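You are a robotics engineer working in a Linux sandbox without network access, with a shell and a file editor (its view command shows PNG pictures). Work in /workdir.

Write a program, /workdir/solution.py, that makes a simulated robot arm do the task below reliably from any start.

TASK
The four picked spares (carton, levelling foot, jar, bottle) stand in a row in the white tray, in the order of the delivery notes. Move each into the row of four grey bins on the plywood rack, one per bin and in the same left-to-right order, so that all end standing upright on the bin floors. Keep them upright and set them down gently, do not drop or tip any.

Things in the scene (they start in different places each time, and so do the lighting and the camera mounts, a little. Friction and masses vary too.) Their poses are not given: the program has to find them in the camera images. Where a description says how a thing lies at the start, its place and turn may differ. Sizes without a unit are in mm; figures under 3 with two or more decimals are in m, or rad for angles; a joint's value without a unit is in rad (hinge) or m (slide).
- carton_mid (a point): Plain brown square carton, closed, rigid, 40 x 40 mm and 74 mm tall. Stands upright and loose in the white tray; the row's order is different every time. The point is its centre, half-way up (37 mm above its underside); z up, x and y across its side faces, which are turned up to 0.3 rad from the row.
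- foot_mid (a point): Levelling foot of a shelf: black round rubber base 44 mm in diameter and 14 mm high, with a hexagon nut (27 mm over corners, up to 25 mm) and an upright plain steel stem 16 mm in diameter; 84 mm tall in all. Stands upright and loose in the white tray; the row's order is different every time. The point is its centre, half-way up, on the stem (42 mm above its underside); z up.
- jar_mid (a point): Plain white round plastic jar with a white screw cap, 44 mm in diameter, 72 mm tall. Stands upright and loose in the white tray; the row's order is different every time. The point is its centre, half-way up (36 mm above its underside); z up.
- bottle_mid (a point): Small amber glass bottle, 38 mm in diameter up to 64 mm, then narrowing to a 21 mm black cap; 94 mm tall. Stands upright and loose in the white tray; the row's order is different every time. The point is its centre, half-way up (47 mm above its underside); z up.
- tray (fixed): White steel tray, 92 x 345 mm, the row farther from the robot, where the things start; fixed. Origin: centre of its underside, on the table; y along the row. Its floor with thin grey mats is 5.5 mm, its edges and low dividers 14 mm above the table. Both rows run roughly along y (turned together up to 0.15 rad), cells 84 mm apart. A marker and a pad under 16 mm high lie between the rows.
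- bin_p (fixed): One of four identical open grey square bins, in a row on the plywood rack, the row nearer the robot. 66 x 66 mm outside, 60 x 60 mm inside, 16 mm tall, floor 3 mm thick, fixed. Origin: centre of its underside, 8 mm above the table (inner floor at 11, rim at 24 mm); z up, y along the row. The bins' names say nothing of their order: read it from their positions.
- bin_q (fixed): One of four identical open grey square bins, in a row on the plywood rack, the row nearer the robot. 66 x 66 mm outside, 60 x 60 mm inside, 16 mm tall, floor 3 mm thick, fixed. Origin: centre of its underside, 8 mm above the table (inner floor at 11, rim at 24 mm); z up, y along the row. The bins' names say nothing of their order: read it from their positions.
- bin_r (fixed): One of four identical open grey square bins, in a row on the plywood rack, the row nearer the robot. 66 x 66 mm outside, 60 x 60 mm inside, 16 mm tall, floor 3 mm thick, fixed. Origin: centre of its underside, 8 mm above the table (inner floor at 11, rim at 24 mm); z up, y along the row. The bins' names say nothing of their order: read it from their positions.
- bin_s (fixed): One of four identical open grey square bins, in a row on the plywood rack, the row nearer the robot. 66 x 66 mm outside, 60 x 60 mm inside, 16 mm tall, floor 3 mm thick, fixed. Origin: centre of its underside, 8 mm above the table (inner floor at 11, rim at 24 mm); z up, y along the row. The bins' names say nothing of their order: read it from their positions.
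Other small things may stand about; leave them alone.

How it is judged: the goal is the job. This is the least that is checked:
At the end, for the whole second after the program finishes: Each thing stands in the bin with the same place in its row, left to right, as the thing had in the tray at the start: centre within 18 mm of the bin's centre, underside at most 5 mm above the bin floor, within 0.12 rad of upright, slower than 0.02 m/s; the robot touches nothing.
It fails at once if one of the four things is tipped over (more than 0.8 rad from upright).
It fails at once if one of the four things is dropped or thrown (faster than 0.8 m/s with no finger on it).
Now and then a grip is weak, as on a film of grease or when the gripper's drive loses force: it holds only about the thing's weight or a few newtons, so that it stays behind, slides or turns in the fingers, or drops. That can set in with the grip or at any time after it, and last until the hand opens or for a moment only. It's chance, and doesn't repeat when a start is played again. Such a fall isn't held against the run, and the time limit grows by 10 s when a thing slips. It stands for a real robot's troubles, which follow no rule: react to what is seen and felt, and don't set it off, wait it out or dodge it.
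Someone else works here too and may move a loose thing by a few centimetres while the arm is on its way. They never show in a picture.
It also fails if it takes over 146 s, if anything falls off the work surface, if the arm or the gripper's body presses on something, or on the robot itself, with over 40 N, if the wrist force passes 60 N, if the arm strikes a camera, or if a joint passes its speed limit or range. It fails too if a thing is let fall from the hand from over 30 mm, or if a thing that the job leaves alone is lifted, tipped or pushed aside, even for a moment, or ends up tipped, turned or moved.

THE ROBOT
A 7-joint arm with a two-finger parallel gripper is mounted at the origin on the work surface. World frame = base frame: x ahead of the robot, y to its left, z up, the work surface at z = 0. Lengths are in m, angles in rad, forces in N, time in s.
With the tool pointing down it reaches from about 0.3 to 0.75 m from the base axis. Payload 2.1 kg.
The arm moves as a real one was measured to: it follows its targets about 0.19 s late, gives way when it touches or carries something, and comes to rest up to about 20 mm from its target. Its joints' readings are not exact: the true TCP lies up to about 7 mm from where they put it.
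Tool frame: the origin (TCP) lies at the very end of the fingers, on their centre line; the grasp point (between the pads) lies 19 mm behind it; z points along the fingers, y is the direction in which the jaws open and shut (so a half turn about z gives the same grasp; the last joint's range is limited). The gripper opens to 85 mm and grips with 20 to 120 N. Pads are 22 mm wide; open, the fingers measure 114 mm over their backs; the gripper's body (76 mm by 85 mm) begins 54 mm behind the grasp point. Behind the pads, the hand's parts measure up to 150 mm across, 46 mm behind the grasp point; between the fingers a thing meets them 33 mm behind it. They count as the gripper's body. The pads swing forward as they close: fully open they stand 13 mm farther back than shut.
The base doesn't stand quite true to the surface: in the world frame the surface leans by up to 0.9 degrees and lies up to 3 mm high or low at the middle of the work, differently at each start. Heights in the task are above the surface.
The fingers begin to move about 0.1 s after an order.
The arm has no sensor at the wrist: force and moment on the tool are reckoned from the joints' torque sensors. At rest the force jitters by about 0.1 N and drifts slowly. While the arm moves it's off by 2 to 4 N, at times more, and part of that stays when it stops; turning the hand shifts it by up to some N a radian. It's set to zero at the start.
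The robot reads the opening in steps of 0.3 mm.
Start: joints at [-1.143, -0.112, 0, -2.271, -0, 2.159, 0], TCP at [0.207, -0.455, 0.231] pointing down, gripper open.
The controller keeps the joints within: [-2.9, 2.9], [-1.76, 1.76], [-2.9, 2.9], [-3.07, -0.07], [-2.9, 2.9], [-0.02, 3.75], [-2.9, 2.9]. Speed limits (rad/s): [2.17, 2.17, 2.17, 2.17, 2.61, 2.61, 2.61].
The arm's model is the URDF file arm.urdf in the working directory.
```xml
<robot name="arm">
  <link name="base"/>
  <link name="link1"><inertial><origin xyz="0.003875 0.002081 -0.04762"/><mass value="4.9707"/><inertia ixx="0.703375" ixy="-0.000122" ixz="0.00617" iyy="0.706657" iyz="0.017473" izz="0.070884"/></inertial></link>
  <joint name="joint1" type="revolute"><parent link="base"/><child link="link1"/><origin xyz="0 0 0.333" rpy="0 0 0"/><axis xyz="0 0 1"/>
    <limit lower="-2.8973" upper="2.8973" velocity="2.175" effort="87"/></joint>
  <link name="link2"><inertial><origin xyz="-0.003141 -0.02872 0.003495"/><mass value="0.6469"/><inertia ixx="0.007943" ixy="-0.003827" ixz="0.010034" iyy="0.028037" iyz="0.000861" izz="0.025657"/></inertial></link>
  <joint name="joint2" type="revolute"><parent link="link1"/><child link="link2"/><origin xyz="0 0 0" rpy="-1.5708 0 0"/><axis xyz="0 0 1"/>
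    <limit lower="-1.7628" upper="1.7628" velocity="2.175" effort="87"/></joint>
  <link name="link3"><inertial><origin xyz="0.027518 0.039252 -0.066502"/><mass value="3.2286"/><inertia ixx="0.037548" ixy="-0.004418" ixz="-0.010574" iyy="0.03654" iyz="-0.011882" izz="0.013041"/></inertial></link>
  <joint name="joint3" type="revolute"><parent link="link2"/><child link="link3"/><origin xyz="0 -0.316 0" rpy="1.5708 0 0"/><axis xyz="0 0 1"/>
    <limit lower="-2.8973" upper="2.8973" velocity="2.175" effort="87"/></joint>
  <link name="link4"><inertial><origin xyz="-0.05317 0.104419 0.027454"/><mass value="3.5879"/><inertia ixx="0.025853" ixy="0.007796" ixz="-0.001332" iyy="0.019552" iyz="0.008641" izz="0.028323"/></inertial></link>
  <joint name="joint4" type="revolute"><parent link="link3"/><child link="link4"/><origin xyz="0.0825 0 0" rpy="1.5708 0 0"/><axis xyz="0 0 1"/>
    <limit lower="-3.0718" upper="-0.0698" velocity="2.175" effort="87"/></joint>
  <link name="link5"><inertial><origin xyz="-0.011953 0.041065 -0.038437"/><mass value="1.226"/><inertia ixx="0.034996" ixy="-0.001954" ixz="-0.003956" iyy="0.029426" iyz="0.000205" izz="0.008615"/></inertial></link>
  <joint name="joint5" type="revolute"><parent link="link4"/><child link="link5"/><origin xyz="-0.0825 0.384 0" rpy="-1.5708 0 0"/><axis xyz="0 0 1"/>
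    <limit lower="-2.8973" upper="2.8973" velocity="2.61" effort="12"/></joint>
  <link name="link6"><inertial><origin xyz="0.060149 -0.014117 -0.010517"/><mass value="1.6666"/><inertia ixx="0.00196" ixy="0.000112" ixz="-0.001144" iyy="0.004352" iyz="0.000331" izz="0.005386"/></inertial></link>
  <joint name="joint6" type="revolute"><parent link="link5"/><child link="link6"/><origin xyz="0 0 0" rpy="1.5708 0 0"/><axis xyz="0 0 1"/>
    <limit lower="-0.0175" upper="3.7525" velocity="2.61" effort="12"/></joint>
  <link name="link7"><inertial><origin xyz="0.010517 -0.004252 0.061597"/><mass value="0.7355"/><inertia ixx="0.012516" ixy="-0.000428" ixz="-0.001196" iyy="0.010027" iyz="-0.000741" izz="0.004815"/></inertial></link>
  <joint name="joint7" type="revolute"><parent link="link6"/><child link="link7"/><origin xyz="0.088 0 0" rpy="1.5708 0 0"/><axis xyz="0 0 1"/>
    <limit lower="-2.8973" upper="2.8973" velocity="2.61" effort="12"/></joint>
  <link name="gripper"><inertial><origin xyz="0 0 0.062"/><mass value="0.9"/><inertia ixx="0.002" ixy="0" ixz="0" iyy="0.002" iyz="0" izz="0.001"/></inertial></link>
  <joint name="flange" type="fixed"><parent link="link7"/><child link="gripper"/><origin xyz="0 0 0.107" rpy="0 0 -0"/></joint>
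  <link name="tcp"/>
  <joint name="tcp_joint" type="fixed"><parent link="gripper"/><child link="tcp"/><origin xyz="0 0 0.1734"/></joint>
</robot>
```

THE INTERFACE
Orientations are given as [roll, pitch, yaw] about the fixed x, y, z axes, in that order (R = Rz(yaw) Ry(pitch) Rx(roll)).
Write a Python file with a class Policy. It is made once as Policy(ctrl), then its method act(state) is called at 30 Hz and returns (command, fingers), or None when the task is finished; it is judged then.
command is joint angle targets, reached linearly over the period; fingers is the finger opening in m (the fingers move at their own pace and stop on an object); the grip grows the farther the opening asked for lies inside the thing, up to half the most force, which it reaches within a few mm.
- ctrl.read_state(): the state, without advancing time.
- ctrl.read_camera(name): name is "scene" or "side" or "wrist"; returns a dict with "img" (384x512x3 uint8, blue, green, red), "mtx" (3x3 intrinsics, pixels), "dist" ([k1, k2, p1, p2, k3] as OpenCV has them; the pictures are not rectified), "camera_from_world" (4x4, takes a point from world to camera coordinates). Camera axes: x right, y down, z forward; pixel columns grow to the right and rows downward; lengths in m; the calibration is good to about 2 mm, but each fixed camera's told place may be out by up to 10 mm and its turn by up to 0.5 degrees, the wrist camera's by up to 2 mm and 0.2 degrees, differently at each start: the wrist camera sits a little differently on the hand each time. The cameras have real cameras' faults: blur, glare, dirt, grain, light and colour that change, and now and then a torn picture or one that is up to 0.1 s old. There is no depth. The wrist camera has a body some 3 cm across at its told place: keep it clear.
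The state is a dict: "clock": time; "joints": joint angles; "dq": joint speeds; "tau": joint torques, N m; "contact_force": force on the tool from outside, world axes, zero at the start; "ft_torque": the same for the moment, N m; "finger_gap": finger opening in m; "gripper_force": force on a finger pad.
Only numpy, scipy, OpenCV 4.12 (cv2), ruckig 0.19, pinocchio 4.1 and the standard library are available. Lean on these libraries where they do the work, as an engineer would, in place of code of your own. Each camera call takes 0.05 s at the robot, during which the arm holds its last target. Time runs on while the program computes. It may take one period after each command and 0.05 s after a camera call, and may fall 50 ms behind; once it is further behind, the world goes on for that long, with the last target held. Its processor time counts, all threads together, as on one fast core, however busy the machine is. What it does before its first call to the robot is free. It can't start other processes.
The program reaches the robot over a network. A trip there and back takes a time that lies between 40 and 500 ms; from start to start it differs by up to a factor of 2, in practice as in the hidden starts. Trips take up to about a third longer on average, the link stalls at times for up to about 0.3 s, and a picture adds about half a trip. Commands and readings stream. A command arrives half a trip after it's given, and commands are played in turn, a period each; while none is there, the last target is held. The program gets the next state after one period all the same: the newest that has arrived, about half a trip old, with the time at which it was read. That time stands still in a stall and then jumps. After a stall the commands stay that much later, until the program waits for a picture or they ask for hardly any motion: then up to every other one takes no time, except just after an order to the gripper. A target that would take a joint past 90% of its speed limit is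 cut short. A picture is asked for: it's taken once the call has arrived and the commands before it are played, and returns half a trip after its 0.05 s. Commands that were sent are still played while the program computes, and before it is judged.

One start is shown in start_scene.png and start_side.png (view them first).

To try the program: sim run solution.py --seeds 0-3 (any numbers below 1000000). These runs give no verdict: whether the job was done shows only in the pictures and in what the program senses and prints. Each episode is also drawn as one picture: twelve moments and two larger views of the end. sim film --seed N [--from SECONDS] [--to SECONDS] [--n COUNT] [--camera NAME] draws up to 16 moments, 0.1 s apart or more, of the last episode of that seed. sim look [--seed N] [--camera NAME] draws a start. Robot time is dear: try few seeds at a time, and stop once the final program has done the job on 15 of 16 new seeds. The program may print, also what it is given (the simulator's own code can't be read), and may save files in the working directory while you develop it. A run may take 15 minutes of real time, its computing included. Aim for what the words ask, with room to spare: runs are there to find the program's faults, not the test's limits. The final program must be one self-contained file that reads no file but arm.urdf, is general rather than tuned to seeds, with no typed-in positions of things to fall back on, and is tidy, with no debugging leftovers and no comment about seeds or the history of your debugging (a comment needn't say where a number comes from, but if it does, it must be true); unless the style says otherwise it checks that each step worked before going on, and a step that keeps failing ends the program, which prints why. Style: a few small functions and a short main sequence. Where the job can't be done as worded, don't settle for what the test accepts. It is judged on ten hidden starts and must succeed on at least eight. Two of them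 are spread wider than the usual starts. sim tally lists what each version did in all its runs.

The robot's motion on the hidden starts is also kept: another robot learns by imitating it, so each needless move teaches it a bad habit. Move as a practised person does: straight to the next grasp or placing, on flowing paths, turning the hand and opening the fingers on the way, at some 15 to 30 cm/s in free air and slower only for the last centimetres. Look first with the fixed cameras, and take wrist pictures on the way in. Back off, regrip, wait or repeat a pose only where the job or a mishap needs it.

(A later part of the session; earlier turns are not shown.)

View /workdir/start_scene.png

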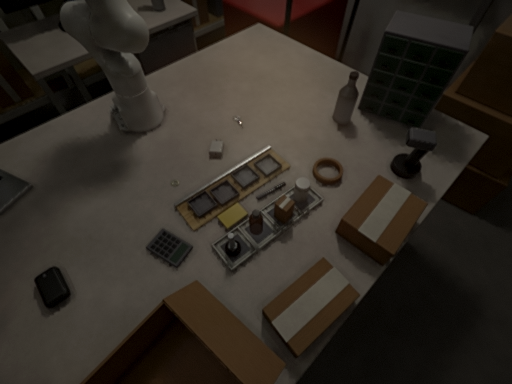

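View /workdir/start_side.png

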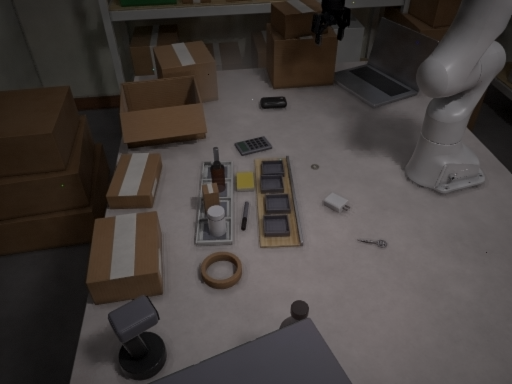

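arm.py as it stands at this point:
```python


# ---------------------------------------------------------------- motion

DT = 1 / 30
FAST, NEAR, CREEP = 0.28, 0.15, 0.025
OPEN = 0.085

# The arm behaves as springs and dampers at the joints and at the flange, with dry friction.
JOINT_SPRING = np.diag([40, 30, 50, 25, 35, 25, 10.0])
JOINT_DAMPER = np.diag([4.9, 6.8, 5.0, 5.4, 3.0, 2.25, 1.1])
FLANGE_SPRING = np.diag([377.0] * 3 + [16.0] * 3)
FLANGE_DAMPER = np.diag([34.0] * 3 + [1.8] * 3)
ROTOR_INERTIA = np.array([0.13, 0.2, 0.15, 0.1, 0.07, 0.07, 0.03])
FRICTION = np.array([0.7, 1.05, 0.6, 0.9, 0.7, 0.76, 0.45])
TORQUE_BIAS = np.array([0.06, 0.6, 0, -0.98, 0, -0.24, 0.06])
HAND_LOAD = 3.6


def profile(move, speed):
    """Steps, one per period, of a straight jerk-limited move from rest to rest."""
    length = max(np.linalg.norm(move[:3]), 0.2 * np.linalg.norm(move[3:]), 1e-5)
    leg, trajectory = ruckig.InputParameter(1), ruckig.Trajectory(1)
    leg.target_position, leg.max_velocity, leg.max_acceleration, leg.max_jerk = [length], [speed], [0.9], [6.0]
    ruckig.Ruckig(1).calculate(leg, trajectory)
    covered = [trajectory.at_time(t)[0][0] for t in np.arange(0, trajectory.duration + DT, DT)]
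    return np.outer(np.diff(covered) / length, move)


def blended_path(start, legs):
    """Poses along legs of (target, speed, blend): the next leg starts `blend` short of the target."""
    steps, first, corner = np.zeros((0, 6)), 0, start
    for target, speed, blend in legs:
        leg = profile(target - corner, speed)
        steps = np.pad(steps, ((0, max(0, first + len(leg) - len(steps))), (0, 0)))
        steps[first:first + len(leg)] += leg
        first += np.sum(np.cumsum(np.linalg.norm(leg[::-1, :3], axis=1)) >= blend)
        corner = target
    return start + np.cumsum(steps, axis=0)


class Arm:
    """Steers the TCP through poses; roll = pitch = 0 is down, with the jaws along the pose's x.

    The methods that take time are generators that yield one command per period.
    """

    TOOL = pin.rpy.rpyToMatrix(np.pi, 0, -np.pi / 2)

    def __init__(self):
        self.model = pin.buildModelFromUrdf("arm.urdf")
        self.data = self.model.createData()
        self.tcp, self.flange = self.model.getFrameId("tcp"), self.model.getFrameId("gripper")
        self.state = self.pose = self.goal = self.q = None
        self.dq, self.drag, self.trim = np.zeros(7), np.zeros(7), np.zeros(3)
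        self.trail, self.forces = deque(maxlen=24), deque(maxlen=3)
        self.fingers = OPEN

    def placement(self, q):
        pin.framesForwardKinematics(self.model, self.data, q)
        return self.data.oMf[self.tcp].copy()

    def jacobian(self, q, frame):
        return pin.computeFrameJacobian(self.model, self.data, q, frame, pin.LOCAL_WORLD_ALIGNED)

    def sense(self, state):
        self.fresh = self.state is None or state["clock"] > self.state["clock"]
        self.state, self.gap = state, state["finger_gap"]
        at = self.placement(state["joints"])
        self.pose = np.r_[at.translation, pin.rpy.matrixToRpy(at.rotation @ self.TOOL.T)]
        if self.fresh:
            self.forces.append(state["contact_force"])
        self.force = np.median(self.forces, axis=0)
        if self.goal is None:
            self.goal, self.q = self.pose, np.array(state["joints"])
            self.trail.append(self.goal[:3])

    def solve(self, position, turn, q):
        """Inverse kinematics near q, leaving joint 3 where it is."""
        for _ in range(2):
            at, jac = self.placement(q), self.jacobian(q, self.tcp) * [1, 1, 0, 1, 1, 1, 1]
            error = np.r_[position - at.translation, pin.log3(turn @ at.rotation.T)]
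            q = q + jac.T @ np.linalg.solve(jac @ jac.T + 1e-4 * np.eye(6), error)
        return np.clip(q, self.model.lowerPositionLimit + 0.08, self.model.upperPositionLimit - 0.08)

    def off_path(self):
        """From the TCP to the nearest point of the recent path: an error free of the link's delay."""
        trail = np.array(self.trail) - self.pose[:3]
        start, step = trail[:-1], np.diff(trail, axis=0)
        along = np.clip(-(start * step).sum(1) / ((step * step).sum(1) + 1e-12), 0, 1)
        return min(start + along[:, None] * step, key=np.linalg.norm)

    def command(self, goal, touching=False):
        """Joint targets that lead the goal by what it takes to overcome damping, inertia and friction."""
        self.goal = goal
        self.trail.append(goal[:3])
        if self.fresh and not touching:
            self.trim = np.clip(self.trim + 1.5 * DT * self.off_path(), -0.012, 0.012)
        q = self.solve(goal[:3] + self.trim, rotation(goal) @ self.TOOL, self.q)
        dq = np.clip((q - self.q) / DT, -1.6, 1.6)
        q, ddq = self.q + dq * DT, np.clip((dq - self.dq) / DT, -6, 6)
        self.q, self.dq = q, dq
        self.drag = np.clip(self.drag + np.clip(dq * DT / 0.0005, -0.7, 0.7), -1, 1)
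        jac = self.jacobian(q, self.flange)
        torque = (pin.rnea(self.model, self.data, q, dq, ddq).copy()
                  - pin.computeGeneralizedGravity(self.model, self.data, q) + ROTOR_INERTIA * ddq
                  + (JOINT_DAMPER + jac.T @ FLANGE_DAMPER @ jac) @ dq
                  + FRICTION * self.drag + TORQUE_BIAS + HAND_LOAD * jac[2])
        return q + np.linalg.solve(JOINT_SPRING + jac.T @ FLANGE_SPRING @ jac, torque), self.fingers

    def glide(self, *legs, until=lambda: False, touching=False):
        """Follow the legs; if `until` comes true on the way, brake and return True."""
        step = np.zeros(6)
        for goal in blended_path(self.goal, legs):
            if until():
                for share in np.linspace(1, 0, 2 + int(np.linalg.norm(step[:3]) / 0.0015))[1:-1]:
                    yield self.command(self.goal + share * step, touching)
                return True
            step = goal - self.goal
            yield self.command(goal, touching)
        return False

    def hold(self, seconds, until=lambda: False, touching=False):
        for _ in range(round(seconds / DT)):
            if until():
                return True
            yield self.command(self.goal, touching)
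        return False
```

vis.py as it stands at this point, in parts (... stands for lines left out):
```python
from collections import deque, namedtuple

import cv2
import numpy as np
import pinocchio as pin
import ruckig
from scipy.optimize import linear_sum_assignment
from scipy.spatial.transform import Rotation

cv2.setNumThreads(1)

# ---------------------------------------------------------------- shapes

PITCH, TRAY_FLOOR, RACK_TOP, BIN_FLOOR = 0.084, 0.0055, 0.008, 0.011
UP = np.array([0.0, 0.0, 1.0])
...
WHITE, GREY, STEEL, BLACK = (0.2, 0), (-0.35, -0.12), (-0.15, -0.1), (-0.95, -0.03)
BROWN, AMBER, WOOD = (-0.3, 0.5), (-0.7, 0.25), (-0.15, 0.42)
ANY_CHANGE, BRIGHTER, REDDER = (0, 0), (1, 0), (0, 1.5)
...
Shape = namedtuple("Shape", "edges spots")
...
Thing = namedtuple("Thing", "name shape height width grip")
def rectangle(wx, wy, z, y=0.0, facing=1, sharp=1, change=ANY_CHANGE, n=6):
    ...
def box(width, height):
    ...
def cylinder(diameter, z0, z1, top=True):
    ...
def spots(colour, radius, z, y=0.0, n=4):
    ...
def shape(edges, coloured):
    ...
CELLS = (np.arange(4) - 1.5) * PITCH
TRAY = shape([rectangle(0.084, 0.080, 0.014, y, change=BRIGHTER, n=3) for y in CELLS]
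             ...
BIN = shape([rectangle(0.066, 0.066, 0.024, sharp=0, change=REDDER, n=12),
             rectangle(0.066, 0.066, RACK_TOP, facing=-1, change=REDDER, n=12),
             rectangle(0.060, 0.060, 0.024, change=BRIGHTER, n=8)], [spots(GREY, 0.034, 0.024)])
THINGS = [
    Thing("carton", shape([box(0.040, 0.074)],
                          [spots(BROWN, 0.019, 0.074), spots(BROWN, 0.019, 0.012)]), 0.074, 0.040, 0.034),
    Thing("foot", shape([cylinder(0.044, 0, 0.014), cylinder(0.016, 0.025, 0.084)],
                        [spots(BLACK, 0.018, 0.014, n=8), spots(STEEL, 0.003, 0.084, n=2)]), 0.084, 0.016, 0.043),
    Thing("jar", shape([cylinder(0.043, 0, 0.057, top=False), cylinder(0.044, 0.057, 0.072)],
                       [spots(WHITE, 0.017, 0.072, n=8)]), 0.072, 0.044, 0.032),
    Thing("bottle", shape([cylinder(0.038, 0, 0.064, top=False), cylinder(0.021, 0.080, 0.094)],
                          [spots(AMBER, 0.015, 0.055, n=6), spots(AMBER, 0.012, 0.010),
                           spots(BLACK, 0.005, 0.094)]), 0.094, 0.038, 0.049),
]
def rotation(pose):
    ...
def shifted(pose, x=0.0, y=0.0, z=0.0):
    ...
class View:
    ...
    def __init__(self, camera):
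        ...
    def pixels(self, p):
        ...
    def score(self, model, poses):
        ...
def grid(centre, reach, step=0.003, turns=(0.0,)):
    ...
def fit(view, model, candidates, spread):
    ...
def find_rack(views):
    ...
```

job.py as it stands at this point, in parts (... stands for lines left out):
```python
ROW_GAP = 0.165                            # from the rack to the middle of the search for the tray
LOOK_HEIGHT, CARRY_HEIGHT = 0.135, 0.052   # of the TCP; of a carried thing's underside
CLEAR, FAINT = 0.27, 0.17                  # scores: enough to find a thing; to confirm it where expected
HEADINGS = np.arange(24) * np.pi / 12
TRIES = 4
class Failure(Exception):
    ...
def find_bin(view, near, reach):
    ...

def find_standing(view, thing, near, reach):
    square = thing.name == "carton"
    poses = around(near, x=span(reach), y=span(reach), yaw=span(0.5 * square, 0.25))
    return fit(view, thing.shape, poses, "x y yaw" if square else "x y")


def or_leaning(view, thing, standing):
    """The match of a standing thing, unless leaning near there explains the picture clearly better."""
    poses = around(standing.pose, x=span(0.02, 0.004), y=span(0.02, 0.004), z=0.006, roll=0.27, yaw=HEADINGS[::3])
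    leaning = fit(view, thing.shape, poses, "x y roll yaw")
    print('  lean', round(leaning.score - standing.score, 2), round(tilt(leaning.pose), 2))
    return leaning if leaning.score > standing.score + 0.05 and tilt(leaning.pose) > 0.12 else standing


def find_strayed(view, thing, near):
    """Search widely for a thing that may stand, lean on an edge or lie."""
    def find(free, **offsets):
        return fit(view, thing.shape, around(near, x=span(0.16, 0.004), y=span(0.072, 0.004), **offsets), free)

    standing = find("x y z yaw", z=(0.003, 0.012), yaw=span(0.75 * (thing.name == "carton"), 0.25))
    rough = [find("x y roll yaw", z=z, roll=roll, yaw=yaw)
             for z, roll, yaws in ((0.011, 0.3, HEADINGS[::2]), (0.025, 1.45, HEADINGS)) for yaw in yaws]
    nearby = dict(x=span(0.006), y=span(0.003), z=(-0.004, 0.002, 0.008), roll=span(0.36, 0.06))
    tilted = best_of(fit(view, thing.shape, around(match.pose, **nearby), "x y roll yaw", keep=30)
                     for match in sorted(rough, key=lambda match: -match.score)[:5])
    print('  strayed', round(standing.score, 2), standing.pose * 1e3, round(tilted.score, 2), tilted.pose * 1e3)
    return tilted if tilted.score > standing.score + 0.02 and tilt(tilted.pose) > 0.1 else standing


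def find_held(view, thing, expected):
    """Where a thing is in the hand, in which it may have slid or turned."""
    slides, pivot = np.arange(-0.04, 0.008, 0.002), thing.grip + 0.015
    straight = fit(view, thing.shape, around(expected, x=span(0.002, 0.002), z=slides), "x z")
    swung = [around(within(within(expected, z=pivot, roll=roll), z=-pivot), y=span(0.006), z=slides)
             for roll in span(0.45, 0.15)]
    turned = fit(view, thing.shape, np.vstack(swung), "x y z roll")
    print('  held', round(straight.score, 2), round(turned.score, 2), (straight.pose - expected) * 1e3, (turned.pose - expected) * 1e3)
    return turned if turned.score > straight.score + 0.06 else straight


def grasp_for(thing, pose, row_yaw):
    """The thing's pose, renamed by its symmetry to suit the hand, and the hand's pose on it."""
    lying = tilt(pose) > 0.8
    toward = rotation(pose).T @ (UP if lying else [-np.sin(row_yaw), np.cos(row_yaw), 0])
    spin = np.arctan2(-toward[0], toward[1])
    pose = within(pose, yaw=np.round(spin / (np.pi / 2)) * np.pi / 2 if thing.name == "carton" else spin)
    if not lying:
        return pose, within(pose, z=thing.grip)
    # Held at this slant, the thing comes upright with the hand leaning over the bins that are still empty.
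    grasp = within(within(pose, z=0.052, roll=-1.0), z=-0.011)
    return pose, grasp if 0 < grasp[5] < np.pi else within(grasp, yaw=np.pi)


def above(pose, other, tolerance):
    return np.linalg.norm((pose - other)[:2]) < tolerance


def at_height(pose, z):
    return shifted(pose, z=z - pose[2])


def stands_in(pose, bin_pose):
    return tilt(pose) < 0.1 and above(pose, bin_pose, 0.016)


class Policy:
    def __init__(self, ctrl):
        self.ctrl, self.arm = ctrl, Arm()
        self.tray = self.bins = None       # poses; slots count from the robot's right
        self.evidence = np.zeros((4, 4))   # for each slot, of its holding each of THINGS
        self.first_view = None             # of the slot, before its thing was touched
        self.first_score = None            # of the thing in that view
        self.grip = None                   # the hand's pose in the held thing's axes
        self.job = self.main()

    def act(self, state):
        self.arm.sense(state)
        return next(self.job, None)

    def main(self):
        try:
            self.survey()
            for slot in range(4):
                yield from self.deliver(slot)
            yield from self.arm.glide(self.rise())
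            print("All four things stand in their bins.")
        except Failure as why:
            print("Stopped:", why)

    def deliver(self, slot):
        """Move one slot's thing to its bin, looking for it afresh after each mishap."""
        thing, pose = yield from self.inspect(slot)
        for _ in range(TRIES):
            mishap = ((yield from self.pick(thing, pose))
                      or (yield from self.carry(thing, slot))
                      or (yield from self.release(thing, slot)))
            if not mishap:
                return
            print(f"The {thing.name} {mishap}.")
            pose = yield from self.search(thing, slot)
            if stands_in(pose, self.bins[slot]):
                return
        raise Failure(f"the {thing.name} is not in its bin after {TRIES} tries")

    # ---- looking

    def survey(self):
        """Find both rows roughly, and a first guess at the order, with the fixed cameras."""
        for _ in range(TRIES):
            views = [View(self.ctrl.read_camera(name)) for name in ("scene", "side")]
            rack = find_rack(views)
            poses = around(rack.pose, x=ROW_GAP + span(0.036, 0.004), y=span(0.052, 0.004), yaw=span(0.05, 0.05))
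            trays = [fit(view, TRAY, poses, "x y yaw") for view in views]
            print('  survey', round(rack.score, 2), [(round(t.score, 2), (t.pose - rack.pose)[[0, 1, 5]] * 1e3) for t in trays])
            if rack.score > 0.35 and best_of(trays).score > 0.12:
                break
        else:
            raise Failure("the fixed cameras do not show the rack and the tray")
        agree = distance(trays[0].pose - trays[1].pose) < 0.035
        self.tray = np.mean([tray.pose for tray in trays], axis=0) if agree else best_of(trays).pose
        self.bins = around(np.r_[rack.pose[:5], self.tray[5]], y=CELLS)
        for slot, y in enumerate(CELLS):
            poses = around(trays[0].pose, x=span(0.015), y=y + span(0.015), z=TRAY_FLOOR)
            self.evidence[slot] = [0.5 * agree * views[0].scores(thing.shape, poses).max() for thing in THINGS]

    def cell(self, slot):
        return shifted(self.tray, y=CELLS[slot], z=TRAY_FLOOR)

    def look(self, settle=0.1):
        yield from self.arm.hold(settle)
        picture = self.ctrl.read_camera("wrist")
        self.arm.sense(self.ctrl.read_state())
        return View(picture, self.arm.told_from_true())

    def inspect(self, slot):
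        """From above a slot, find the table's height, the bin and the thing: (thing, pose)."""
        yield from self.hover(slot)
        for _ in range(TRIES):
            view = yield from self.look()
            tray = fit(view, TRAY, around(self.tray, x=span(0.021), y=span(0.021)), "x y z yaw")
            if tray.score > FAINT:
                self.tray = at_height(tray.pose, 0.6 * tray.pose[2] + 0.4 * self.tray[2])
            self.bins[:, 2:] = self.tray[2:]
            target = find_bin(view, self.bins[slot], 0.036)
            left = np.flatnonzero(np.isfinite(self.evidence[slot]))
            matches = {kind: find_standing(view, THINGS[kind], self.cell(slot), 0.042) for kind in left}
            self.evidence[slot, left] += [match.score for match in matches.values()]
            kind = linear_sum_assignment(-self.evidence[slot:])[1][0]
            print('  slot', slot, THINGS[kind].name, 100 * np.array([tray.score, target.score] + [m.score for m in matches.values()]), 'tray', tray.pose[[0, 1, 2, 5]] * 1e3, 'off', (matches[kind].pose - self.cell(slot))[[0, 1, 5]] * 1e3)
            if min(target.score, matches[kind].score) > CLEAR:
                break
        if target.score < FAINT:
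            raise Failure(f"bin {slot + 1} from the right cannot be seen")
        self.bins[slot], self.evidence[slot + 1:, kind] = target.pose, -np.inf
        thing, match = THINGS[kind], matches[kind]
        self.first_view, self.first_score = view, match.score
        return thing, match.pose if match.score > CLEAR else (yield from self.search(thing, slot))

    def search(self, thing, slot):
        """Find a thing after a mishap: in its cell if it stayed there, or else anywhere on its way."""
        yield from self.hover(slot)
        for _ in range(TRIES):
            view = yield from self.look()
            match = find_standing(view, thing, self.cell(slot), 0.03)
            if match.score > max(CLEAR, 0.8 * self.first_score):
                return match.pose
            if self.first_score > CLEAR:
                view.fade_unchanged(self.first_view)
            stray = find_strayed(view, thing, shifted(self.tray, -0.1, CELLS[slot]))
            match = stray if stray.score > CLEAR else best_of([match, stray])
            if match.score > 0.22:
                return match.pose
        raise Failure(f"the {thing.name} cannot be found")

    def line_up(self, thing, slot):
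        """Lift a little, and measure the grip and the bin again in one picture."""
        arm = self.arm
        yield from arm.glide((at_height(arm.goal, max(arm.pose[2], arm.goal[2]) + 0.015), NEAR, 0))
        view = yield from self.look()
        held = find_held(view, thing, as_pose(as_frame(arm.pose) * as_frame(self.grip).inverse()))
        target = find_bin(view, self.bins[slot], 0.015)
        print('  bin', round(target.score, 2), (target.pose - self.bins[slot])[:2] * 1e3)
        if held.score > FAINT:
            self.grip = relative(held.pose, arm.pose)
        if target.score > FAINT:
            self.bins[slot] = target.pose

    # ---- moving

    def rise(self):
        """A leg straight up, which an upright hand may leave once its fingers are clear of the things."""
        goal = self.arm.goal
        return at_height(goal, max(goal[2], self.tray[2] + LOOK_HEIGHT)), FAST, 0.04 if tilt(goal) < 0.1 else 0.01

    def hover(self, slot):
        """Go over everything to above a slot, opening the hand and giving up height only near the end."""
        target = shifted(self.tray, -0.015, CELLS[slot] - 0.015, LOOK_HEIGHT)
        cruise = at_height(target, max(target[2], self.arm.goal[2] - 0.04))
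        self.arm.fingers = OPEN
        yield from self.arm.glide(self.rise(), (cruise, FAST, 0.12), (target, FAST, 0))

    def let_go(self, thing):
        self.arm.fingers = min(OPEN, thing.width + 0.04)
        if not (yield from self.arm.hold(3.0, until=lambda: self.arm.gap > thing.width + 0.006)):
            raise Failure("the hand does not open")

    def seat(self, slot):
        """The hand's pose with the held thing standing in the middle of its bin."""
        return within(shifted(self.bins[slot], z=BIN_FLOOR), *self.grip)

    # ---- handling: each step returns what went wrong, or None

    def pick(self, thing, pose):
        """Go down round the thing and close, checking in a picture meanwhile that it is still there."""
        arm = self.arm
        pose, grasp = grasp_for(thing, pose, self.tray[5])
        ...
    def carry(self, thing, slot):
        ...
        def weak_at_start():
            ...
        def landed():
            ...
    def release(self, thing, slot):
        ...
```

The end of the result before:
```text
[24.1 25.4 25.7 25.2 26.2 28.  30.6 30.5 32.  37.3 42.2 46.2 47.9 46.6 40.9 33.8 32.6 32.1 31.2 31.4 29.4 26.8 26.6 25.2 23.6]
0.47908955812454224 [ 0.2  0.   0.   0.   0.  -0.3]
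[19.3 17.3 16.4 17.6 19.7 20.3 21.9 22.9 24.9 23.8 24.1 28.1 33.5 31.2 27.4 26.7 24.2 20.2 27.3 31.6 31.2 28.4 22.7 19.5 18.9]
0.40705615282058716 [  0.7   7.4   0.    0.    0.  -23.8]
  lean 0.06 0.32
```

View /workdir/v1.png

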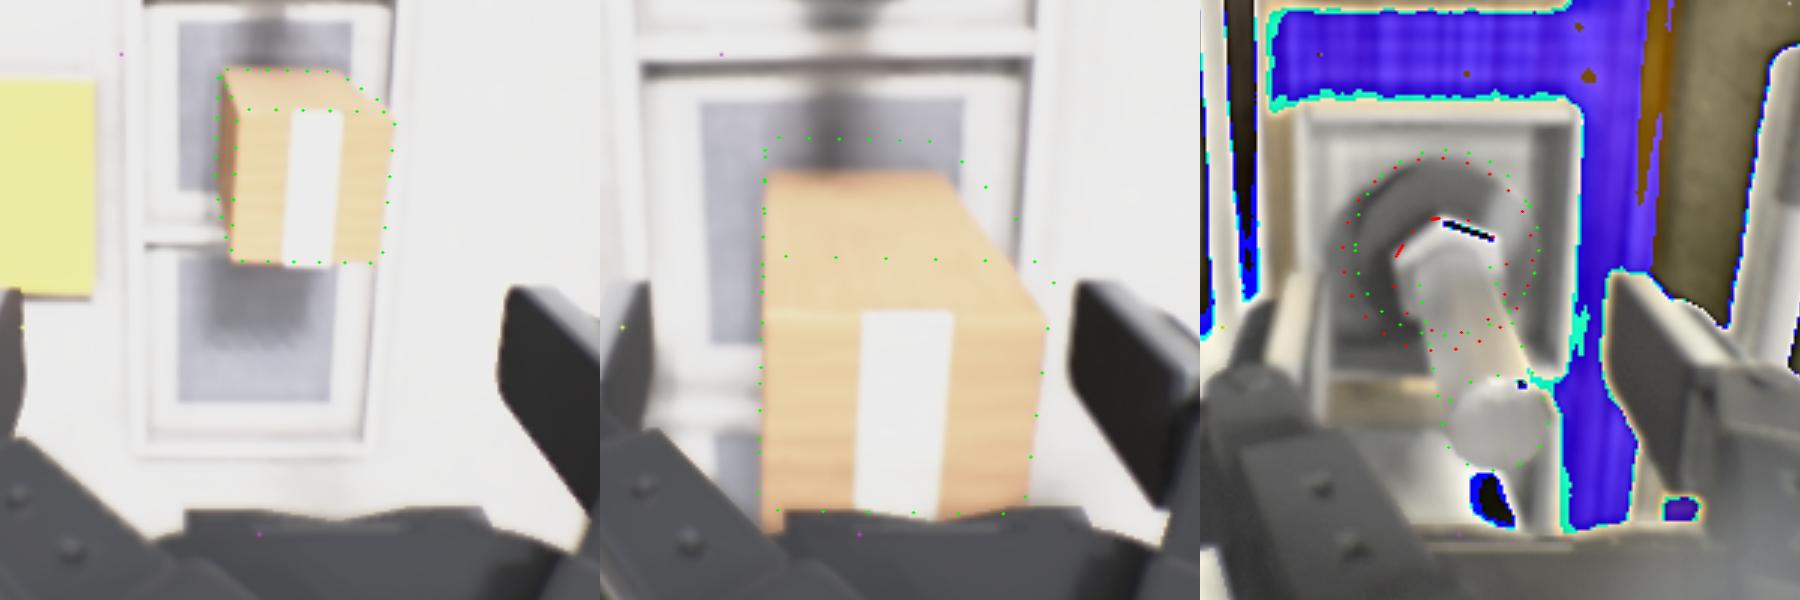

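```bash
cd /workdir; python3 - <<'E'
def sub(a,b):
    global s
    assert a in s,a
    s=s.replace(a,b)
def between(a,b,new):
    global s
    i=s.index(a);j=s.index(b,i);s=s[:i]+new+s[j:]
s=open('arm.py').read()
sub('''    def solve(self, position, turn, q):
        """Inverse kinematics near q, leaving joint 3 where it is."""
''','''    def solve(self, goal, q):
        """Inverse kinematics near q, leaving joint 3 where it is."""
        position, turn = goal[:3] + self.trim, rotation(goal) @ self.TOOL
''')
between("    def reaches","    def off_path",'''    def reaches(self, pose):
        """Whether a pose is within the joints' ranges with the elbow still bent."""
        q = self.q
        for goal in np.linspace(self.goal, pose, 20):
            q = self.solve(goal, q)
        return np.linalg.norm(self.placement(q).translation - pose[:3] - self.trim) < 0.004 and q[3] < -0.9

''')
between("        q = self.solve(goal[:3] + self.trim","        self.q, self.dq = q, dq",'''        dq = (self.solve(goal, self.q) - self.q) / DT
        dq /= max(1, abs(dq).max() / (1.2 * JOINT_SPEED))
        q, ddq = self.q + dq * DT, np.clip((dq - self.dq) / DT, -6, 6)
''')
sub("OPEN = 0.085\n","JOINT_SPEED = 1.25\nOPEN = 0.085\n")
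between('        """Follow the legs','            if until():','''        """Follow the legs and linger at their end; as soon as `until` comes true, brake and return True."""
        poses = np.vstack([self.goal, blended_path(self.goal, legs)])
        path = make_interp_spline(np.arange(len(poses)), poses, k=1)
        step, at, end = np.zeros(6), 0.0, len(poses) - 1
        while at < end:
''')
sub("            step = goal - self.goal\n            yield self.command(goal)\n",'''            needed = abs(self.solve(path(min(at + 1, end)), self.q) - self.q).max() / DT
            at = min(at + 1 / np.clip(needed / JOINT_SPEED, 1, 4), end)
            step = path(at) - self.goal
            yield self.command(path(at))
''')
sub('''state["gripper_force"]\n''','''state["gripper_force"]\n        self.weakest = min(self.weakest, self.squeeze)\n''')
sub("        self.fingers = OPEN\n","        self.fingers, self.weakest = OPEN, 0.0\n")
open('arm.py','w').write(s)
s=open('vis.py').read()
sub("from scipy.optimize","from scipy.interpolate import make_interp_spline\nfrom scipy.optimize")
open('vis.py','w').write(s)

s=open('job.py').read()
sub("TRIES = 4\n",'''WEAK, FIRM = 25, 30                        # pad forces
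PALM_ROW = 298                             # the hand fills the wrist picture below this row
TRIES = 5
HELD_WEAKLY = "was held too weakly"
''')
sub("and tilt(tilted.pose) > 0.1 else","and tilt(tilted.pose) > 0.18 else")
sub("tilt(leaning.pose) > 0.12","tilt(leaning.pose) > 0.18")
between("def grasp_for","def above",'''def lies(pose):
    return tilt(pose) > 0.8


def squared(thing, pose, row_yaw):
    """The same placement of a symmetric thing, with its y axis along the row or, if it lies, upward."""
    toward = rotation(pose).T @ (UP if lies(pose) else [-np.sin(row_yaw), np.cos(row_yaw), 0])
    spin = np.arctan2(-toward[0], toward[1])
    return within(pose, yaw=np.round(spin / (np.pi / 2)) * np.pi / 2 if thing.name == "carton" else spin)


''')
sub('''            pose = yield from self.search(thing, slot)
            if stands_in''','''            if mishap != HELD_WEAKLY:
                pose = yield from self.search(thing, slot)
            if stands_in''')
sub("        return View(picture, self.arm.told_from_true())\n","        view = View(picture, self.arm.told_from_true())\n        view.slopes[PALM_ROW:] = 0\n        return view\n")
sub("slides, pivot = np.arange(-0.04,","slides, pivot = np.arange(-0.044,")
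i=s.index("    # ---- handling");s=s[:i]+'''    def approach(self, thing, pose):
        """The hand's poses above a thing and on it."""
        arm = self.arm
        if not lies(pose):
            grasp = within(pose, z=thing.grip)
            return within(grasp, z=(arm.goal[2] - grasp[2]) / np.cos(tilt(grasp))), grasp
        # Held at a slant, the thing comes upright with the hand leaning over the bins that are still empty.
        for slant in (1.0, 1.2):
            grasp = within(within(pose, z=0.052, roll=-slant), z=-0.011)
            grasp = grasp if 0 < grasp[5] < np.pi else within(grasp, yaw=np.pi)
            entry = at_height(grasp, arm.goal[2])
            if arm.reaches(entry) and arm.reaches(grasp):
                return entry, grasp
        raise Failure(f"the {thing.name} lies where the hand cannot stand it up")

    # ---- handling: each step returns what went wrong, or None

    def pick(self, thing, pose):
        """Go down round the thing and close, checking in a picture meanwhile that it is still there."""
        arm, pose = self.arm, squared(thing, pose, self.tray[5])
        entry, grasp = self.approach(thing, pose)
        arm.fingers = thing.width + (0.018 if lies(pose) else 0.036)
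        blocked = yield from arm.glide((entry, FAST, 0.025), (grasp, NEAR, 0), until=lambda: arm.force[2] > 10)
        arm.fingers = 0.0
        view = yield from self.look()
        print('  low', (arm.pose - grasp) * 1e3, arm.force)
        if lies(pose):
            pose = fit(view, thing.shape, around(pose, x=span(0.009), y=span(0.009)), "x y z roll yaw").pose
            grasp = arm.pose
        elif blocked or arm.force[2] > 10 or has_moved(view, thing, pose):
            yield from self.let_go(thing)
            return "is not where it was seen"
        self.grip = relative(pose, grasp) * [0, 1, 1, 1, 0, 1]
        yield from arm.hold(1.5, until=lambda: arm.squeeze > FIRM or arm.gap < thing.width + 0.002)
        firm = yield from arm.hold(0.6, until=lambda: arm.squeeze > FIRM and fits(thing, arm.gap))
        if not firm:
            mishap = HELD_WEAKLY if fits(thing, arm.gap) else "was missed by the fingers"
            yield from self.let_go(thing)
            return mishap

    def carry(self, thing, slot):
        """Take the thing in one arc down to its bin's floor; if it slides or lands high, look and go on."""
        arm, start, seat, began = self.arm, self.arm.goal, self.seat(slot), self.arm.clock
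        lowest, arm.weakest = seat[2] - 0.025, arm.squeeze
        height = max(start[2] + 0.04, seat[2] - BIN_FLOOR + CARRY_HEIGHT + 0.07 * tilt(seat))
        legs = [(at_height(start, height), FAST, 0.02), (at_height(seat, height), FAST, 0.015),
                (shifted(seat, z=0.006), NEAR, 0.005)]

        def weak_at_start(reach=0.003):
            return arm.weakest < WEAK and above(arm.goal, start, reach) and arm.clock < began + 1.0

        def slid():
            return arm.gap < gap - 0.004 or arm.weakest < WEAK and arm.squeeze > FIRM

        def landed():
            stalled = arm.goal[2] + 0.005 < arm.pose[2] < seat[2] + 0.005 and arm.sinking < 0.008
            return arm.clock > began + 0.8 and above(arm.pose, seat, 0.015) and arm.force[2] > (2.5 if stalled else 7)

        for retry in range(TRIES):
            gap, arm.weakest = arm.gap, arm.squeeze
            yield from arm.glide(*legs, (at_height(seat, lowest), CREEP, 0),
                                 until=lambda: weak_at_start() or slid() or landed(), linger=0.6)
            print('  down', (arm.pose - seat) * 1e3, 'goal', round((arm.goal - seat)[2] * 1e3, 1), 'F', arm.force, round(arm.squeeze), round(arm.weakest))
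            if weak_at_start(0.015):
                return (yield from self.put_back(thing, start))
            if landed() and (retry or arm.pose[2] < seat[2] + 0.008):
                return None
            if arm.gap < gap - 0.004 and (yield from arm.hold(0.7, until=lambda: arm.gap < 0.01)):
                return "slipped out of the fingers"
            print(f"The {thing.name} slid in the fingers or did not land as expected.")
            yield from self.line_up(thing, slot)
            if arm.gap < 0.01:
                return "slipped out of the fingers"
            seat = self.seat(slot)
            height = max(arm.goal[2], seat[2] + 0.025)
            legs = [(at_height(arm.goal, height), NEAR, 0.005), (at_height(seat, height), NEAR, 0.005),
                    (shifted(seat, z=0.006), 2 * CREEP, 0.003)]
        raise Failure(f"the {thing.name} does not go down into its bin")

    def put_back(self, thing, start):
        arm = self.arm
        yield from arm.glide((start, NEAR, 0), until=lambda: not fits(thing, arm.gap) or arm.force[2] > 7)
        mishap = HELD_WEAKLY if fits(thing, arm.gap) else "slipped out of the fingers"
        yield from self.let_go(thing)
        return mishap

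    def release(self, thing, slot):
        """Take the pressure off while opening, and see that the thing stands."""
        arm = self.arm
        arm.fingers, landed_high = OPEN, arm.pose[2] > self.seat(slot)[2] + 0.005
        yield from arm.glide((at_height(arm.goal, arm.pose[2]), NEAR, 0))
        view = yield from self.look(settle=0)
        match = find_standing(view, thing, shifted(self.bins[slot], z=BIN_FLOOR), 0.018)
        if landed_high:
            match = or_leaning(view, thing, match)
        print('  placed', round(match.score, 2), (match.pose - self.bins[slot])[:2] * 1e3)
        yield from self.let_go(thing)
        if match.score < FAINT or not stands_in(match.pose, self.bins[slot]):
            return "was not seen standing in its bin"
'''
sub("        lowest, arm.weakest = seat[2] - 0.025, arm.squeeze\n","        lowest = seat[2] - 0.025\n")
sub("def or_leaning",'''def has_moved(view, thing, pose):
    there, anywhere = (fit(view, thing.shape, around(pose, x=span(reach), y=span(reach)), "x y")
                       for reach in (0.003, 0.036))
    print('  moved', round(there.score, 2), round(anywhere.score, 2), (anywhere.pose - pose)[:2] * 1e3)
    return anywhere.score > there.score + 0.06 and not above(anywhere.pose, pose, 0.005)


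def or_leaning''')
sub("def stands_in",'''def fits(thing, gap):
    return -0.006 < gap - thing.width < 0.003


def stands_in''')
open('job.py','w').write(s)
E
cat vis.py arm.py job.py devwrap.py > dev.py; sim run dev.py --seeds 26-33 > o.txt; grep -v 'low\|drawn\|printed' o.txt | cut -c1-140
```

```text
seed 26: ran (28.94 s, 0.35 s of it while the program computed)
  peaks (forces smoothed over 0.04 s; joint_speed as a share of its limit): {'wrist_N': 8.29, 'joint_speed': 0.55}
    log 17374995022
      survey 0.59 [(0.22, array([166.3,  13.4,  13.5])), (0.25, array([167.7,  18.6,  26.2]))]
      slot 0 jar [26.7 48.1 20.  13.5 56.5 15.9] tray [668.9 -25.7  -1.2  57.7] off [-3.7 -2.6  0. ]
      moved 0.41 0.41 [ 0.7 -0. ]
      down [ 0.7 -0.2  0.4 -2.4 -2.2  0.7] goal -9.1 F [-0.7  1.5  2.9] 61 39
      placed 0.42 [ 0.6 -0.5]
      slot 1 bottle [39.3 42.6 20.5 15.3 53.7] tray [668.7 -25.6  -1.6  56.2] off [8.6 2.8 0. ]
      moved 0.46 0.46 [0.1 0.7]
      down [ 0.6 -0.1 -0.2 -2.4 -2.6  0.4] goal -9.1 F [-1.  -0.2  2.8] 60 37
      placed 0.46 [1.2 1. ]
      slot 2 foot [37.2 48.7 20.4 36.1] tray [668.3 -24.9  -2.   55.3] off [7.5 3.  0. ]
      moved 0.34 0.34 [0.4 1.2]
      down [ 1.2  0.1 -1.2 -1.8 -0.5  0.5] goal -12.4 F [-2.4  0.8  2.5] 59 58
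      placed 0.28 [0.7 1.7]
      slot 3 carton [23.7 48.3 49.1] tray [667.9 -24.9  -3.5  55.5] off [   4.5   -4.1 -143.1]
      moved 0.31 0.3 [0.2 1. ]
      down [ 1.1  0.2  0.1 -1.7 -1.7  0.9] goal -8.2 F [-0.4  0.5  2.6] 61 60
      placed 0.3 [1.2 0.2]
    All four things stand in their bins.
seed 27: ran (28.84 s, 0.36 s of it while the program computed)
  peaks (forces smoothed over 0.04 s; joint_speed as a share of its limit): {'wrist_N': 9.45, 'joint_speed': 0.51}
    log 17374833761
      survey 0.64 [(0.32, array([178.7,  -2.9,  -8.7])), (0.27, array([163.2,  -2.4, -14.9]))]
      slot 0 foot [28.5 41.4 19.7 40.1 23.6 20.9] tray [634.3  17.8   1.3 -62.8] off [-5.4 -6.4  0. ]
      moved 0.44 0.44 [-0.4  0.5]
      down [ 1.2 -0.4 -2.3 -1.7 -2.4  0.3] goal -10.7 F [-3.7  0.5  2.5] 59 58
      placed 0.31 [ 2.9 -0.1]
      slot 1 bottle [38.1 40.7 20.5 25.7 45.9] tray [634.1  18.4   0.7 -58.3] off [ 7.6 -8.9  0. ]
      moved 0.43 0.43 [ 0.  -0.5]
      down [ 0.5 -0.  -1.9 -1.4 -1.2  1.6] goal -8.2 F [-2.4  0.1  5.1] 61 60
      placed 0.35 [1.9 0.5]
      slot 2 jar [38.8 38.8 18.2 55.2] tray [633.9  19.1   2.3 -57.7] off [-3.1  3.7  0. ]
      moved 0.26 0.26 [-0.7 -0.3]
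      down [ 2.3  0.5 -2.  -1.4 -0.9  1.7] goal -12.4 F [-3.4 -0.1  2.9] 62 43
      placed 0.35 [3.3 1.8]
      slot 3 carton [31.  42.3 55.3] tray [633.7  18.9   1.6 -61.2] off [  -7.6    5.  -288.1]
      moved 0.38 0.38 [-0.5 -0.5]
      down [ 0.5  0.5 -2.2 -1.7 -0.3  1.5] goal -9.9 F [-2.8 -2.8  3.9] 61 60
      placed 0.33 [1.1 1.2]
    All four things stand in their bins.
seed 28: ran (69.13 s, 8.45 s of it while the program computed)
  peaks (forces smoothed over 0.04 s; joint_speed as a share of its limit): {'wrist_N': 20.68, 'joint_speed': 0.5}
    log 17374821876
      survey 0.64 [(0.33, array([165.1, -21.7,  17.4])), (0.26, array([162.6, -26.5,  16.3]))]
      slot 0 bottle [27.8 43.1 18.2 16.7 25.2 23.9] tray [ 638.1   48.8    2.9 -146.8] off [10.4  6.   0. ]
      slot 0 bottle [28.1 40.4 19.3 17.7 25.5 24.4] tray [ 637.9   48.7    3.1 -144.8] off [10.4  6.6  0. ]
      slot 0 bottle [27.8 40.4 19.7 17.2 24.8 23.9] tray [ 637.9   48.9    2.7 -143.6] off [10.2  6.   0. ]
      slot 0 bottle [28.2 41.2 19.7 16.5 28.3 23.7] tray [ 638.1   49.     2.5 -143.3] off [10.  6.  0.]
      slot 0 bottle [27.8 40.7 20.1 16.5 26.8 22.1] tray [ 638.1   48.9    2.7 -145.4] off [10.1  5.   0. ]
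      strayed 0.25 [630.6 -71.2   3.2   0.    0.   -5.2] 0.3 [ 471.1   -6.9   29.6 1541.5    0.  6094.9]
    The bottle was missed by the fingers.
      strayed 0.26 [630.9 -70.9   3.6   0.    0.  -25.8] 0.29 [ 471.2   -6.7   29.6 1537.6    0.  -186. ]
    The bottle was missed by the fingers.
      strayed 0.26 [631.1 -71.4   1.4   0.    0.  -84.3] 0.3 [ 470.8   -6.7   29.6 1536.8    0.  -185. ]
    The bottle was missed by the fingers.
      strayed 0.26 [631.  -71.5   1.3   0.    0.  -92. ] 0.3 [ 471.2   -6.7   29.6 1535.     0.  6094.9]
    The bottle was missed by the fingers.
      strayed 0.26 [630.6 -70.9   3.2   0.    0.  -31.8] 0.29 [ 473.4   -6.2   35.6 1544.5    0.  6104. ]
    The bottle was missed by the fingers.
      strayed 0.28 [ 631.   -71.7    0.8    0.     0.  -148.1] 0.29 [ 471.1   -6.9   29.6 1541.3    0.  -175.4]
    Stopped: the bottle is not in its bin after 5 tries
seed 29: ran (30.52 s, 1.27 s of it while the program computed)
  peaks (forces smoothed over 0.04 s; joint_speed as a share of its limit): {'wrist_N': 7.29, 'joint_speed': 0.57}
    log 17374894486
      survey 0.57 [(0.34, array([173.8, -12.1, -32.2])), (0.21, array([159.9,  11.2, -31.6]))]
      slot 0 bottle [22.  33.  17.8 15.7 24.1 47.1] tray [670.7 -48.5   4.  -67.3] off [-4.8  8.3  0. ]
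      moved 0.38 0.38 [ 0.2 -0.2]
      down [ 0.2 -0.2 -0.2 -2.5 -2.5  0.4] goal -7.4 F [-0.7 -2.4  5.5] 61 43
      placed 0.41 [ 1.8 -2. ]
      slot 1 carton [29.4 30.2 46.5 13.3 22.9] tray [671.1 -48.1   3.7 -69.8] off [   3.1    3.1 -112.4]
      moved 0.35 0.35 [0.2 0.2]
      down [ 0.6 -0.1 -1.  -2.1 -2.1  0.5] goal -8.2 F [ 0.8 -3.   4.7] 61 60
      placed 0.36 [1.3 0.4]
      slot 2 jar [37.1 31.2 13.  51.3] tray [671.8 -47.8   2.2 -68.5] off [7.9 1.4 0. ]
      moved 0.37 0.37 [0.3 0.6]
      down [ 1.   0.1 -0.7 -1.9 -1.6  1.7] goal -9.1 F [ 1.1 -1.2  4.2] 61 39
      placed 0.49 [1.5 1.6]
      slot 3 foot [28.7 30.8 27.3] tray [671.3 -46.9   4.9 -75. ] off [ 9.2 -5.8  0. ]
      moved 0.26 0.25 [-1.7  0.5]
      down [ 0.6  0.2 -1.3 -2.4  0.5  1.8] goal -9.1 F [ 0.9 -2.4  3.4] 59 58
      placed 0.15 [-16.2  15.8]
    The foot was not seen standing in its bin.
      strayed 0.24 [ 519.2   83.6    3.2    0.     0.  -267.5] 0.27 [ 528.2   83.2   23.    82.2    0.  2717.3]
    All four things stand in their bins.
seed 30: ran (28.55 s, 0.23 s of it while the program computed)
  peaks (forces smoothed over 0.04 s; joint_speed as a share of its limit): {'wrist_N': 11.29, 'joint_speed': 0.5}
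    log 17438040168
      survey 0.6 [(0.2, array([168.4,   1.5, -29.7])), (0.27, array([171. ,  -9. , -14.7]))]
      slot 0 bottle [22.1 34.9 21.3 20.6 28.5 36.8] tray [623.7 -78.    0.9  25. ] off [-1.5 -3.6  0. ]
      moved 0.29 0.29 [ 0.4 -1.4]
      down [ 1.  -0.7 -1.6 -3.4 -3.3  0.6] goal -10.7 F [-0.4  1.5  2.8] 60 60
      placed 0.3 [ 1.6 -2.1]
      slot 1 jar [30.8 32.5 17.6 15.  52.6] tray [623.7 -77.9   0.6  21.3] off [-4.  -4.9  0. ]
      moved 0.34 0.34 [ 0.4 -0. ]
      down [ 1.3 -0.4 -2.1 -2.4 -2.5  0.5] goal -9.9 F [-4.3  1.8  3.5] 62 61
      placed 0.38 [1.2 1.6]
      slot 2 carton [40.7 27.6 48.1 14.9] tray [623.6 -77.2  -1.4  25.8] off [  7.8   6.6 -87.2]
      moved 0.33 0.33 [-0.1  0.4]
      down [ 1.6 -0.8 -2.3 -2.  -2.9  0.6] goal -12.4 F [-4.2  0.1  4.9] 61 60
      placed 0.34 [1.9 0.4]
      slot 3 foot [33.  29.9 37.8] tray [623.4 -76.8  -0.3  21.1] off [-5.3 -6.9  0. ]
      moved 0.37 0.37 [0.5 0.1]
      down [ 0.9  0.2 -2.8 -1.7 -0.3  1.7] goal -9.9 F [-4.5  1.3 10.3] 59 58
      placed 0.31 [1.4 2.1]
    All four things stand in their bins.
seed 31: ran (70.84 s, 6.47 s of it while the program computed)
  peaks (forces smoothed over 0.04 s; joint_speed as a share of its limit): {'wrist_N': 55.99, 'joint_speed': 0.7}
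    log 17438592920
      survey 0.61 [(0.2, array([169.4,  -3.5, -37.2])), (0.31, array([167.3, -11.5, -41.8]))]
      slot 0 carton [24.1 34.6 34.4 10.8 25.  15. ] tray [644.4   0.7   2.3 -22. ] off [  0.7  -5.7 115.3]
      moved 0.29 0.29 [-0.   0.8]
      down [ 1.  -0.4 -2.6 -2.3 -3.   1.1] goal -10.7 F [-1.5  0.4  4. ] 61 60
      placed 0.23 [1.1 1.3]
      slot 1 jar [40.8 36.8 12.4 47.5 12.5] tray [643.9   1.4   2.6 -15.6] off [ 7.7 -7.2  0. ]
      moved 0.35 0.35 [0.1 0.5]
      down [ 1.6 -0.2 -2.2 -1.8 -3.2  0.6] goal -14.9 F [-2.   0.3  4.1] 61 41
      placed 0.32 [3. 2.]
      slot 2 foot [45.4 28.8 24.1 17.5] tray [643.6   1.9   1.9 -14.2] off [2.1 2.  0. ]
      slot 2 foot [45.9 27.8 24.9 17.1] tray [643.6   1.7   2.1 -14.6] off [2.8 2.1 0. ]
      slot 2 foot [45.8 27.7 25.1 16.8] tray [643.6   1.7   2.1 -14.6] off [3.  1.9 0. ]
      slot 2 foot [45.7 27.8 24.8 17. ] tray [643.6   1.7   2.1 -14.6] off [2.9 2.  0. ]
      slot 2 foot [45.8 28.  24.6 17.4] tray [643.5   1.7   2.1 -15.6] off [2.7 2.1 0. ]
      strayed 0.26 [ 647.4   45.3    4.1    0.     0.  -586.2] 0.34 [ 561.6  103.9   23.1 1762.6    0.  1589.2]
    The foot was missed by the fingers.
      strayed 0.25 [647.2  45.8   6.2   0.    0.  180.4] 0.35 [ 561.4  103.3   23.1 1756.6    0.  1592.6]
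    The foot was missed by the fingers.
      strayed 0.27 [638.8  42.9   3.7   0.    0.   64.4] 0.36 [ 561.7  101.3   23.1 1748.9    0.  1565. ]
    The foot was missed by the fingers.
      strayed 0.28 [ 635.1   37.2    4.     0.     0.  -305.6] 0.35 [ 561.4  104.2   23.1 1748.8    0.  1581.7]
    The foot was missed by the fingers.
      moved 0.3 0.3 [-0.5  0.7]
      down [ 0.3  1.2 -2.3 -1.4 -1.   1.8] goal -12.4 F [-0.5 -1.   2.8] 59 58
      placed 0.25 [3.5 2.5]
      slot 3 bottle [34.9 30.7 12.9] tray [642.6   2.    2.6 -20.6] off [-21.1   3.2   0. ]
      slot 3 bottle [34.6 30.5 13. ] tray [642.5   1.5   1.7 -21.4] off [-20.5   4.2   0. ]
      slot 3 bottle [34.8 30.3 13. ] tray [643.    2.2   2.3 -20.4] off [-20.8   3.6   0. ]
      slot 3 bottle [34.8 30.6 12.9] tray [642.9   1.8   2.  -21.8] off [-21.5   3.5   0. ]
      slot 3 bottle [34.7 30.8 13. ] tray [642.9   1.9   2.  -20.1] off [-20.7   3.7   0. ]
      strayed 0.2 [507.8  62.7  12.4   0.    0.  -18.1] 0.56 [ 635.3  187.    23.  1617.8    0.  3684. ]
      down [ 1.1  0.1  2.2 -6.5 -0.8  1.5] goal -5.1 F [-3.9  0.1  2.8] 57 32
      placed 0.31 [4.4 2. ]
    All four things stand in their bins.
seed 32: ran (28.09 s, 0.31 s of it while the program computed)
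  peaks (forces smoothed over 0.04 s; joint_speed as a share of its limit): {'wrist_N': 9.4, 'joint_speed': 0.51}
    log 17445615386
      survey 0.65 [(0.27, array([158.3, -12. , -22.6])), (0.27, array([169.2,  -7.6, -13.7]))]
      slot 0 foot [24.7 40.2 19.  35.3 25.  20.2] tray [628.1  46.9   2.4 -61.3] off [1.  8.6 0. ]
      moved 0.39 0.39 [ 0.4 -0.5]
      down [ 1.  -0.1 -1.8 -1.5 -2.   0.3] goal -9.9 F [-3.8  0.1  4.5] 59 58
      placed 0.31 [1.4 0.9]
      slot 1 jar [36.  36.5 17.2 58.8 17.1] tray [627.7  47.3   2.6 -60.4] off [ 8.8 -3.7  0. ]
      moved 0.42 0.42 [-0.2  0.1]
      down [ 1.5  0.2 -1.7 -1.3 -1.8  1.5] goal -9.1 F [-2.   0.9  5.3] 62 40
      placed 0.51 [1.2 1.5]
      slot 2 carton [39.  37.2 60.1 16.4] tray [627.4  47.7   2.3 -62.2] off [  -7.8   -6.5 -108.7]
      moved 0.42 0.42 [0.8 0.6]
      down [ 0.9  0.4 -1.5 -1.2 -1.5  1.1] goal -8.2 F [-5.8 -1.3 13.3] 62 60
      placed 0.47 [0.9 1.3]
      slot 3 bottle [29.6 38.1 52.5] tray [627.4  48.3   2.9 -58.7] off [ 8.4 -1.8  0. ]
      moved 0.47 0.47 [0.1 0.5]
      down [ 0.6  0.3 -1.8 -2.1 -0.1  1.8] goal -10.7 F [-2.8  0.   2.7] 60 60
      placed 0.4 [0.6 1.4]
    All four things stand in their bins.
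seed 33: ran (30.67 s, 1.37 s of it while the program computed)
  peaks (forces smoothed over 0.04 s; joint_speed as a share of its limit): {'wrist_N': 10.78, 'joint_speed': 0.5}
    log 17501971233
      survey 0.54 [(0.29, array([169.5, -14.2,  32.3])), (0.29, array([164.4,   1.1,  45.5]))]
      slot 0 jar [25.5 45.4 18.6 13.3 56.7 14.8] tray [623.1 -46.1  -3.3 -80.1] off [1.7 3.  0. ]
      moved 0.42 0.42 [ 0.4 -0.1]
      down [ 1.  -0.5  1.9 -1.8 -1.7  0.6] goal -11.6 F [-0.3  0.5  2.8] 62 61
      placed 0.44 [ 2.5 -2.3]
      slot 1 carton [42.  44.8 53.4 10.7 15.2] tray [622.8 -45.8  -2.  -80.7] off [ -5.   -3.1 184.2]
      moved 0.39 0.39 [-0.4  0.4]
      down [ 0.5 -0.   1.5 -1.7 -1.4  1.2] goal -5.7 F [-0.3 -0.8  2.5] 60 60
      placed 0.36 [ 2.6 22. ]
    The carton was not seen standing in its bin.
      strayed 0.48 [457.4 -70.9   3.9   0.    0.  -78.3] 0.49 [ 457.2  -70.6    5.    14.8    0.  1487.1]
      slot 2 bottle [47.8 44.4 19.1 46.3] tray [622.6 -45.1  -2.1 -79.4] off [ 0.4 -5.   0. ]
      moved 0.45 0.45 [-0.3  0.2]
      down [ 0.4  0.   1.8 -1.7 -1.7  1.6] goal -6.6 F [ 0.1 -1.4  2.7] 60 60
      placed 0.49 [ 2.6 -1.4]
      slot 3 foot [35.7 44.9 43.3] tray [622.2 -45.7  -3.8 -78.9] off [5.9 2.2 0. ]
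      moved 0.38 0.38 [0.3 0.6]
      down [ 0.   0.2  1.3 -2.6  2.   1.5] goal -5.7 F [-0.8 -0.1  3.1] 59 58
      placed 0.36 [3.1 0.7]
    All four things stand in their bins.
8 run
```

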